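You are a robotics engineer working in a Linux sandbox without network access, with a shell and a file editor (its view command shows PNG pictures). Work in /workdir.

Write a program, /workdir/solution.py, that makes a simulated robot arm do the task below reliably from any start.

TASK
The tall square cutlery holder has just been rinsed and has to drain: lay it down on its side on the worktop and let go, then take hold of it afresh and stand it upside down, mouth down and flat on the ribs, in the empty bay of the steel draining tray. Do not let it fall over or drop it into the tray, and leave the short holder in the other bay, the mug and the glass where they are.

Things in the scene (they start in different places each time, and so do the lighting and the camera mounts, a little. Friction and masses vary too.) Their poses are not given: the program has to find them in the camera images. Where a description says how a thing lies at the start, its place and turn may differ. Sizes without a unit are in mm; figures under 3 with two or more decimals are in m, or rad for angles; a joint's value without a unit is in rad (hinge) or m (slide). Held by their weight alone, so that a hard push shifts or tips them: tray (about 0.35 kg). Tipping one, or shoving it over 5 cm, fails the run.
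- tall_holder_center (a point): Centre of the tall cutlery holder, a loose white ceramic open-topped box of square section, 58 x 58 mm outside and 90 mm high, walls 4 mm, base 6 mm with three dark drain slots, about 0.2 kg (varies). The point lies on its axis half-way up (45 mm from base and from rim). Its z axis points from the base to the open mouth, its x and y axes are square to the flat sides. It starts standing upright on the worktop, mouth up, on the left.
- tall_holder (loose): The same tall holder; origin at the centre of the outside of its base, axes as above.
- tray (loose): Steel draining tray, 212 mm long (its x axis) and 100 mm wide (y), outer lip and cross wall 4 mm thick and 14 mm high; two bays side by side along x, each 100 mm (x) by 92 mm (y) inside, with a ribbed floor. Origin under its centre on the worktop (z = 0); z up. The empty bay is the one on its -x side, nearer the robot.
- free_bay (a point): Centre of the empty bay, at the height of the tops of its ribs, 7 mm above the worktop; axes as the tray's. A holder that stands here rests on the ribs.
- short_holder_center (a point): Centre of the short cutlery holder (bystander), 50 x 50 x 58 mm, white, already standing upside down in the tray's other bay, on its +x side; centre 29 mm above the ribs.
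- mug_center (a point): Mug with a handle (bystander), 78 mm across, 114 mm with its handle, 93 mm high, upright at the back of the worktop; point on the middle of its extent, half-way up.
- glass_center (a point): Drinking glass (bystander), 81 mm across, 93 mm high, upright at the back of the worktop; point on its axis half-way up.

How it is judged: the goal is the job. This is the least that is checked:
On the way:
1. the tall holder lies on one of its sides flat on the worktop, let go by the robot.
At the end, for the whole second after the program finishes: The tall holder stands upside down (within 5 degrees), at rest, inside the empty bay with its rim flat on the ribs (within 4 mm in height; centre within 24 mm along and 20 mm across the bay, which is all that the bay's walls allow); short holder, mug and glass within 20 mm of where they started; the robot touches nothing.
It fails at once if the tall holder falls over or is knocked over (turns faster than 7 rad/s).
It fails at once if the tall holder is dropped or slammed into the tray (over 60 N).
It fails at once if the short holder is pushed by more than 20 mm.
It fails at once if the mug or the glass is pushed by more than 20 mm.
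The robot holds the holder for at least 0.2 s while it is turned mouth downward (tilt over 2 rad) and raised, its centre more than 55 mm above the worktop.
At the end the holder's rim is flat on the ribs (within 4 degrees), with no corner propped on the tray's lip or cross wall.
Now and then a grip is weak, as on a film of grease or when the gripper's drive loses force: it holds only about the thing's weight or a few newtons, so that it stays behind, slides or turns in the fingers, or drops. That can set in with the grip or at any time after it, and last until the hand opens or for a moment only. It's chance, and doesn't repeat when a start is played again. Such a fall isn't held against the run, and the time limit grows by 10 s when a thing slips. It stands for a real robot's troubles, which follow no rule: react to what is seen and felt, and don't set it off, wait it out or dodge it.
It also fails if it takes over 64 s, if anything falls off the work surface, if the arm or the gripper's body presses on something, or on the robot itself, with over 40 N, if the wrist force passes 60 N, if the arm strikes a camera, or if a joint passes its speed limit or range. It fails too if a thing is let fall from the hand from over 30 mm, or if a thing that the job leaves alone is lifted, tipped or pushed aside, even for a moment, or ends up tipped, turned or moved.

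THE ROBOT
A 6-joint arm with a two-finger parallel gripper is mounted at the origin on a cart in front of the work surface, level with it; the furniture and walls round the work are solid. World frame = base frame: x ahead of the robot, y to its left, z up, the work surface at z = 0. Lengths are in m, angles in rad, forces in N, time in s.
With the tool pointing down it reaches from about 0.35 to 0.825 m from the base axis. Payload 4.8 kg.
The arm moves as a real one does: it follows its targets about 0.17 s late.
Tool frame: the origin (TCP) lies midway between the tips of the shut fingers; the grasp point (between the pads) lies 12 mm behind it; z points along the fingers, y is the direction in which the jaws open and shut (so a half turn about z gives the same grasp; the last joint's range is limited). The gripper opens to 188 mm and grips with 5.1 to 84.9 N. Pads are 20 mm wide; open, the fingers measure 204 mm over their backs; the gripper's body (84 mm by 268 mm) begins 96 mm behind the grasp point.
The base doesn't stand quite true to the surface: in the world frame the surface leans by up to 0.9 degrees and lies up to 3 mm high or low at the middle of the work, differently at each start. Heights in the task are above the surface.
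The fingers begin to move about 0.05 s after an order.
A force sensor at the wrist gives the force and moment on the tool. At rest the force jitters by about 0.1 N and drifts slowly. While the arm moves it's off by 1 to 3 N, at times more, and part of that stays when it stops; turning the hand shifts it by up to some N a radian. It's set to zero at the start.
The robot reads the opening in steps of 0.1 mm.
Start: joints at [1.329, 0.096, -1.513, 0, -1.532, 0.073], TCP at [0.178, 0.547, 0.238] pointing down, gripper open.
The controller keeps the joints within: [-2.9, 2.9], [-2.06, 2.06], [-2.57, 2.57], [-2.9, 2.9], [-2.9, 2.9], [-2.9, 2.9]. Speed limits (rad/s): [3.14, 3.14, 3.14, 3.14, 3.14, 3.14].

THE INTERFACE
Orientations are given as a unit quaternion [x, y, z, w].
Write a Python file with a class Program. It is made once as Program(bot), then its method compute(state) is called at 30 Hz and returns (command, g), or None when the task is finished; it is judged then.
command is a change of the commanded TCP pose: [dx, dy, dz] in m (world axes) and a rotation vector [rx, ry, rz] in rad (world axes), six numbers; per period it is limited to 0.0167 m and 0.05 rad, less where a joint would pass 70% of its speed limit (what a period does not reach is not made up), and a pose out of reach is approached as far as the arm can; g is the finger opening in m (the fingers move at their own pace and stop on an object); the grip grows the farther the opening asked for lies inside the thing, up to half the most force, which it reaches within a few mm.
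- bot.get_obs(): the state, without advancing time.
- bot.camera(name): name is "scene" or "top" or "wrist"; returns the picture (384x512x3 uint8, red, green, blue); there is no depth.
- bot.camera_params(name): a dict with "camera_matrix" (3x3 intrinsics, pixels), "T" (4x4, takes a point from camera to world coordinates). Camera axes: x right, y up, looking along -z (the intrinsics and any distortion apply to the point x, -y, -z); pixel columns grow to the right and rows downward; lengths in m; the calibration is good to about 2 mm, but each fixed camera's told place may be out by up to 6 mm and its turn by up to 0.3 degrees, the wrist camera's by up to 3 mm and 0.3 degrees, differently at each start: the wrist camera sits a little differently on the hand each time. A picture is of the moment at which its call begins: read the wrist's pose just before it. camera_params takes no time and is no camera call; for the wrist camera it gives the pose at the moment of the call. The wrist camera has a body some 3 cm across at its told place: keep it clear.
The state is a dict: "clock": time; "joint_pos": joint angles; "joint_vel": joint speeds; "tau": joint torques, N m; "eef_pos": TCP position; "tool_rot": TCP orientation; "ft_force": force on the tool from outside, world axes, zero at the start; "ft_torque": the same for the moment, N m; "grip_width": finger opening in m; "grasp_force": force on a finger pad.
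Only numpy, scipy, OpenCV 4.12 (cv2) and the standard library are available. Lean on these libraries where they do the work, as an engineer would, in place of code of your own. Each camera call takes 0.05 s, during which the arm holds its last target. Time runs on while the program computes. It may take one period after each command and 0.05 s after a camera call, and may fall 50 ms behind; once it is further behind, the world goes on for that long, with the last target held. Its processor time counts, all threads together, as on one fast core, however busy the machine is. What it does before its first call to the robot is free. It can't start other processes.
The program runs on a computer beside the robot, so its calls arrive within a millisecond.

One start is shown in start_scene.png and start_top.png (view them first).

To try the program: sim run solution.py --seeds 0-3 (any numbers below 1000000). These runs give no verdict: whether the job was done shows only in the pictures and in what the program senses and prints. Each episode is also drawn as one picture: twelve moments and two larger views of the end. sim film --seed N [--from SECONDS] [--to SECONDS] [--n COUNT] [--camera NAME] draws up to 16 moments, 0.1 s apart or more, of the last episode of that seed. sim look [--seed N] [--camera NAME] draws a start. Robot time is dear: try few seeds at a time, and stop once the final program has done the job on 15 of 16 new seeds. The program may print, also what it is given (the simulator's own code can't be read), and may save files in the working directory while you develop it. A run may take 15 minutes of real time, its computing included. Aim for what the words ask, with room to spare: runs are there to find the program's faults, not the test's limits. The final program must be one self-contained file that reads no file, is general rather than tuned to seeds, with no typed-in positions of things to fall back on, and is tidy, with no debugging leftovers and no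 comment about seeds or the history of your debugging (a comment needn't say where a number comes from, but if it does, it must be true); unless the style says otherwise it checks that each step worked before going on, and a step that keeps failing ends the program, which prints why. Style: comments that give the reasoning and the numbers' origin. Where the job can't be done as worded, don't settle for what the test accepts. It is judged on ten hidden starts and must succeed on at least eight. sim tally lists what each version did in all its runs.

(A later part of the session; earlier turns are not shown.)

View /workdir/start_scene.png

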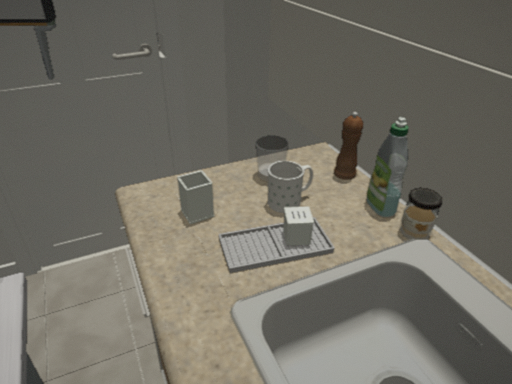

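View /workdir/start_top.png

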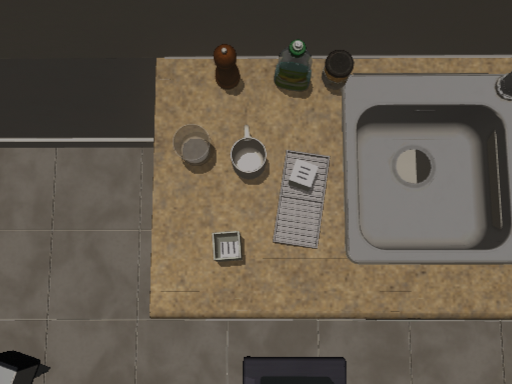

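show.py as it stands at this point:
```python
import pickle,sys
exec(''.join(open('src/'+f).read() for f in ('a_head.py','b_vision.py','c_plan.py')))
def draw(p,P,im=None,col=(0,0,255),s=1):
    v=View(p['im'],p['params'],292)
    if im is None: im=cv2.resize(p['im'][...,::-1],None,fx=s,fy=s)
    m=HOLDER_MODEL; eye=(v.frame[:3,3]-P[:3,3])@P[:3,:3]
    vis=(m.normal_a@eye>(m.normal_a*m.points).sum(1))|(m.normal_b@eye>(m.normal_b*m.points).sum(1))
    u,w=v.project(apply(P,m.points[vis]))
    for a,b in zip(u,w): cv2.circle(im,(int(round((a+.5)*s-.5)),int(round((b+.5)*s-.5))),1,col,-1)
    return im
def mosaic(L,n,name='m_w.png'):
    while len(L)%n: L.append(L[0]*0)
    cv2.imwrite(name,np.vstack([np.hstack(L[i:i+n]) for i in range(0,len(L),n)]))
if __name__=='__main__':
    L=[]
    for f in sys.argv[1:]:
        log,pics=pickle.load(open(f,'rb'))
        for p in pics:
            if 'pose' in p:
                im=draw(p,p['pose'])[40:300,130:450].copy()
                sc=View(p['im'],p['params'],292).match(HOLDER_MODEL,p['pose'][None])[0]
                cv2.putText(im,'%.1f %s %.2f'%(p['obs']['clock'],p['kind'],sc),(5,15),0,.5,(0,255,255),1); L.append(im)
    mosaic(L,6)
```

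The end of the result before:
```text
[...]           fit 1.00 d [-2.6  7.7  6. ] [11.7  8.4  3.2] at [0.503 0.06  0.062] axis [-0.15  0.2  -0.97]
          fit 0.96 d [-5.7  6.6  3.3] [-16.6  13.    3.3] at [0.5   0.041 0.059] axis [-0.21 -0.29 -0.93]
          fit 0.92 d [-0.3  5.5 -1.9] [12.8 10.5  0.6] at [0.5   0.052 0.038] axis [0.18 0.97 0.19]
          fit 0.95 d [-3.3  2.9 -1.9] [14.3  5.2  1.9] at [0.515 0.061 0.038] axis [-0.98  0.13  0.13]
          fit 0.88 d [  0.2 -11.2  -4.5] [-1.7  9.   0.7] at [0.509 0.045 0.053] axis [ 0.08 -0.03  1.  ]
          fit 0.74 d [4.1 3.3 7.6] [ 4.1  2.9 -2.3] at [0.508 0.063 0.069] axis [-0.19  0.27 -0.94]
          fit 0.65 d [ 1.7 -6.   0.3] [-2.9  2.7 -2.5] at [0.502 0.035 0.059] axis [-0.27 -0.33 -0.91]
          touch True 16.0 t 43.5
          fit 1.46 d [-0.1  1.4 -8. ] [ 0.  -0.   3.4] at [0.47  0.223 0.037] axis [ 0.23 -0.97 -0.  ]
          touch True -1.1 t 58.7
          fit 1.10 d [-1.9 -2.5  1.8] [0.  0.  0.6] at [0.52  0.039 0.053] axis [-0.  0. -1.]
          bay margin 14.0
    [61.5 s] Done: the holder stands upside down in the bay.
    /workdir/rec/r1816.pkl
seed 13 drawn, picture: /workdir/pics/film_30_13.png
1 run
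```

```bash
cd /workdir; python3 - <<'E'
import pickle,numpy as np
np.set_printoptions(precision=2,suppress=True,linewidth=200)
for f,a,b,k in (('1776',25.9,28.2,2),('1776',36.8,38.6,2),('1779',20,30,6),('1816',11,13,3)):
  log,_=pickle.load(open('/workdir/rec/r%s.pkl'%f,'rb')); print(f)
  for st,t,g in log[::k]:
    if a<st['clock']<b: print('%.2f'%st['clock'],st['ft_force'],round(st['grasp_force'],1),round(g,4),round(st['grip_width'],4),round(st['eef_pos'][2],3))
E
python3 - <<'E'
import sys; sys.path.insert(0,'/workdir')
from show import *
L=[]
for f,a,b in (('1776',25,56),('1779',20,47),('1816',12,45)):
    log,pics=pickle.load(open('/workdir/rec/r%s.pkl'%f,'rb'))
    for p in pics:
        if a<p['obs']['clock']<b:
            im=(draw(p,p['pose']) if 'pose' in p else p['im'][...,::-1].copy())[30:300,110:430].copy()
            cv2.putText(im,'%s %.1f'%(f,p['obs']['clock']),(5,15),0,.5,(0,255,255),1); L.append(im)
mosaic(L,7,'/workdir/m_w.png')
E
```

View /workdir/m_w.png

```text
1776
25.95 [ 1.76 -1.13 -1.64] 42.4 0.05 0.0578 0.075
26.02 [ 1.41  0.88 -1.68] 42.4 0.05 0.0578 0.075
26.08 [ 1.04 -5.11  0.14] 0.0 0.05 0.0587 0.075
26.15 [ 2.26 -2.31  0.19] 0.0 0.05 0.0686 0.076
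26.22 [ 0.37  0.54 -0.23] 0.0 0.05 0.0734 0.076
26.28 [-0.2  -0.85 -0.3 ] 0.0 0.05 0.0746 0.076
26.35 [ 0.24 -0.75 -0.31] 0.0 0.05 0.0749 0.076
26.75 [ 0.19  0.12 -0.16] 0.0 0.05 0.075 0.077
26.82 [ 0.28  0.04 -0.14] 0.0 0.05 0.075 0.077
26.88 [ 0.17  0.03 -0.18] 0.0 0.05 0.075 0.077
26.95 [ 0.22 -0.07 -0.23] 0.0 0.05 0.075 0.077
27.02 [-0.06 -0.06 -0.18] 0.0 0.05 0.075 0.077
27.08 [ 0.2  -0.17 -0.15] 0.0 0.05 0.075 0.076
27.15 [ 0.19 -0.15  0.26] 0.0 0.05 0.075 0.076
27.22 [ 0.32 -0.07  0.27] 0.0 0.05 0.075 0.076
27.28 [0.45 0.25 0.08] 0.0 0.05 0.075 0.075
27.35 [0.33 0.13 0.12] 0.0 0.05 0.075 0.075
27.42 [ 0.25  0.34 -0.28] 0.0 0.05 0.074 0.074
27.48 [ 0.34 -0.08  0.2 ] 0.3 0.05 0.0635 0.072
27.55 [-1.32 -0.06  6.51] 41.3 0.05 0.0608 0.072
27.62 [-1.63 -0.31  9.09] 41.4 0.05 0.0608 0.072
27.68 [-1.72 -0.26  8.72] 41.4 0.05 0.0608 0.072
27.75 [-1.71 -0.22  8.59] 41.4 0.0523 0.0608 0.072
27.82 [-1.66 -0.25  8.7 ] 41.4 0.057 0.0608 0.072
27.88 [-1.69 -0.24  8.46] 41.4 0.0617 0.0608 0.072
27.95 [-0.7  -0.18  7.72] 21.0 0.0663 0.0613 0.072
28.02 [ 0.11 -0.16 -0.18] 0.0 0.071 0.0638 0.07
28.08 [ 0.27 -0.28 -0.41] 0.0 0.0757 0.0678 0.069
28.15 [ 0.61 -0.37  0.21] 0.0 0.076 0.0724 0.069
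1776
36.83 [ 0.04 -1.02  0.16] 0.1 0.062 0.07 0.051
36.90 [-0.18 -0.94  0.64] 2.6 0.0573 0.0653 0.051
36.97 [ 0.09 -0.03  2.1 ] 40.2 0.0527 0.0641 0.051
37.03 [ 0.2  -0.31  1.57] 40.2 0.05 0.0641 0.051
37.10 [ 0.09 -0.28  1.37] 40.2 0.05 0.0641 0.051
37.17 [ 0.   -0.23  1.35] 40.2 0.05 0.0641 0.051
37.23 [-0.01 -0.14  1.39] 40.2 0.05 0.0641 0.051
37.30 [-0.02 -0.13  1.44] 40.2 0.0547 0.0641 0.051
37.37 [ 0.01 -0.16  1.49] 40.2 0.0593 0.0641 0.051
37.43 [ 0.16 -0.18  1.38] 40.2 0.064 0.0641 0.051
37.50 [0.41 0.07 1.07] 30.7 0.0687 0.0642 0.051
37.57 [ 0.   -0.22  0.48] 0.0 0.0733 0.0664 0.051
37.63 [0.09 0.08 0.37] 0.0 0.076 0.0702 0.051
37.70 [ 0.06 -0.05  0.2 ] 0.0 0.076 0.0742 0.051
37.77 [-0.04  0.16  0.24] 0.0 0.076 0.0755 0.051
37.83 [-0.07  0.12  0.17] 0.0 0.076 0.0759 0.051
37.90 [ 0.01  0.23 -0.02] 0.0 0.0713 0.0759 0.051
37.97 [ 0.02 -0.01  0.19] 0.0 0.0667 0.0738 0.051
38.03 [-0.12  0.17 -0.05] 0.0 0.062 0.0698 0.051
38.10 [0.06 0.75 0.46] 3.3 0.0573 0.0653 0.051
38.17 [-0.1   0.09  2.38] 40.3 0.0527 0.0641 0.051
38.23 [ 0.09 -0.04  1.8 ] 40.2 0.05 0.0641 0.051
38.30 [-0.06  0.03  1.54] 40.2 0.05 0.0641 0.051
38.37 [-0.05 -0.14  1.6 ] 40.2 0.05 0.0641 0.051
38.43 [-0.05 -0.18  1.65] 40.2 0.05 0.0641 0.051
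38.50 [-0.16  0.01  1.59] 40.2 0.0547 0.0641 0.051
38.57 [-0.15 -0.1   1.6 ] 40.2 0.0593 0.0641 0.051
1779
20.07 [-0.32  1.54  1.35] 0.0 0.09 0.09 0.142
20.27 [ 0.18 -0.67  0.61] 0.0 0.09 0.09 0.14
20.48 [-0.01  0.48  0.73] 0.0 0.09 0.09 0.141
20.68 [-0.29  0.57 -0.14] 0.0 0.09 0.09 0.135
20.88 [-0.88  0.17  0.62] 0.0 0.09 0.09 0.134
21.07 [-0.51 -0.12  0.35] 0.0 0.09 0.09 0.133
21.27 [-0.19 -0.06  0.5 ] 0.0 0.09 0.09 0.132
21.48 [1.45 0.5  2.58] 0.0 0.09 0.09 0.11
21.68 [-0.56 -1.22 -0.11] 0.0 0.09 0.09 0.057
21.88 [-0.04 -0.16 -0.47] 0.0 0.09 0.09 0.028
22.07 [-0.16  0.2   0.18] 0.0 0.0877 0.09 0.024
22.27 [-0.43  0.31  0.29] 0.0 0.0737 0.0815 0.023
22.48 [-0.16  0.21  0.17] 0.0 0.0597 0.0677 0.023
22.68 [-0.52 -0.48  0.19] 42.4 0.05 0.0578 0.023
22.88 [-0.57 -0.32  0.48] 42.4 0.05 0.0578 0.023
23.12 [-0.68 -0.38 -0.04] 42.4 0.05 0.0578 0.023
23.32 [ 0.05  0.28 -1.71] 42.4 0.05 0.0578 0.035
23.52 [-0.06  0.51 -1.54] 42.4 0.05 0.0578 0.07
23.73 [-0.04 -0.32 -2.26] 42.4 0.05 0.0578 0.08
23.98 [-0.1   0.39 -2.71] 42.4 0.05 0.0578 0.081
24.18 [-3.06  2.69 -2.9 ] 42.4 0.05 0.0578 0.079
24.38 [-0.68 -0.42 -1.25] 19.7 0.05 0.0579 0.079
24.57 [-0.49  0.65 -1.76] 42.4 0.05 0.0578 0.078
24.77 [-0.64  1.94 -1.96] 42.4 0.05 0.0578 0.079
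24.98 [-0.42  0.15 -3.2 ] 42.4 0.05 0.0578 0.078
25.18 [-0.    0.97 -3.41] 42.4 0.05 0.0578 0.078
25.38 [ 0.54 -0.33 -2.64] 42.4 0.05 0.0578 0.077
25.57 [ 1.05 -0.27 -0.87] 42.4 0.05 0.0578 0.077
25.77 [-0.55 -0.03 -2.64] 42.4 0.05 0.0578 0.077
25.98 [-1.05 -0.1  -2.71] 42.4 0.05 0.0578 0.076
26.18 [ 0.59  0.36 -2.28] 42.4 0.05 0.0578 0.077
26.38 [-1.28  0.77 -3.12] 42.4 0.05 0.0578 0.078
26.57 [-0.28  0.   -2.22] 42.4 0.05 0.0578 0.08
27.07 [-0.48  0.37 -2.48] 42.5 0.05 0.0578 0.077
27.27 [-0.12  0.37 -2.25] 42.5 0.05 0.0578 0.077
27.47 [-0.05  0.51 -2.58] 42.4 0.05 0.0578 0.074
27.67 [-0.58  0.39 -2.46] 42.4 0.05 0.0578 0.07
27.87 [-0.73  0.06 -2.62] 42.4 0.05 0.0578 0.067
28.07 [-0.38 -0.07 -2.68] 42.4 0.05 0.0578 0.063
28.27 [-0.36  0.23 -1.98] 42.4 0.05 0.0578 0.059
28.47 [-0.46  0.02 -2.04] 42.4 0.05 0.0578 0.056
28.67 [-0.32  0.44 -2.28] 42.5 0.05 0.0578 0.052
28.87 [-0.21  0.48 -2.31] 42.4 0.05 0.0578 0.049
29.07 [-0.01  0.2  -2.28] 42.4 0.05 0.0578 0.045
29.27 [-1.38  0.2  -0.03] 42.5 0.05 0.0578 0.042
29.47 [-2.59 -0.05  5.94] 42.5 0.05 0.0578 0.041
29.67 [-2.22 -0.14  5.76] 39.4 0.0617 0.0578 0.041
29.87 [-0.31  0.46 -0.47] 0.0 0.0757 0.0677 0.04
1816
11.10 [ 0.67  0.9  -2.06] 42.4 0.05 0.0578 0.064
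11.20 [ 1.79  0.79 -2.31] 42.4 0.05 0.0578 0.063
11.30 [1.08 1.6  0.14] 0.0 0.05 0.0588 0.063
11.40 [1.45 0.19 0.81] 0.0 0.05 0.0719 0.063
11.50 [ 0.5   0.77 -0.61] 0.0 0.05 0.0746 0.063
11.60 [0.8  0.38 0.1 ] 0.0 0.05 0.075 0.063
11.70 [ 0.71 -0.28 -1.3 ] 0.0 0.05 0.075 0.063
11.80 [ 3.13  0.67 -0.37] 0.0 0.05 0.075 0.065
11.90 [ 1.21 -0.06 -0.47] 0.0 0.05 0.075 0.066
12.00 [ 1.1  -0.05 -1.61] 0.0 0.05 0.075 0.066
12.10 [ 0.33  0.11 -0.51] 0.0 0.05 0.075 0.066
12.20 [ 0.93 -0.38  0.18] 0.0 0.05 0.075 0.067
12.30 [ 0.86 -0.24  0.38] 0.0 0.05 0.074 0.068
12.72 [ 0.91  0.09 -0.07] 0.0 0.05 0.05 0.067
12.82 [ 0.9  -0.04  0.01] 0.1 0.05 0.05 0.066
12.92 [ 1.05  0.05 -0.02] 0.0 0.05 0.05 0.067
```

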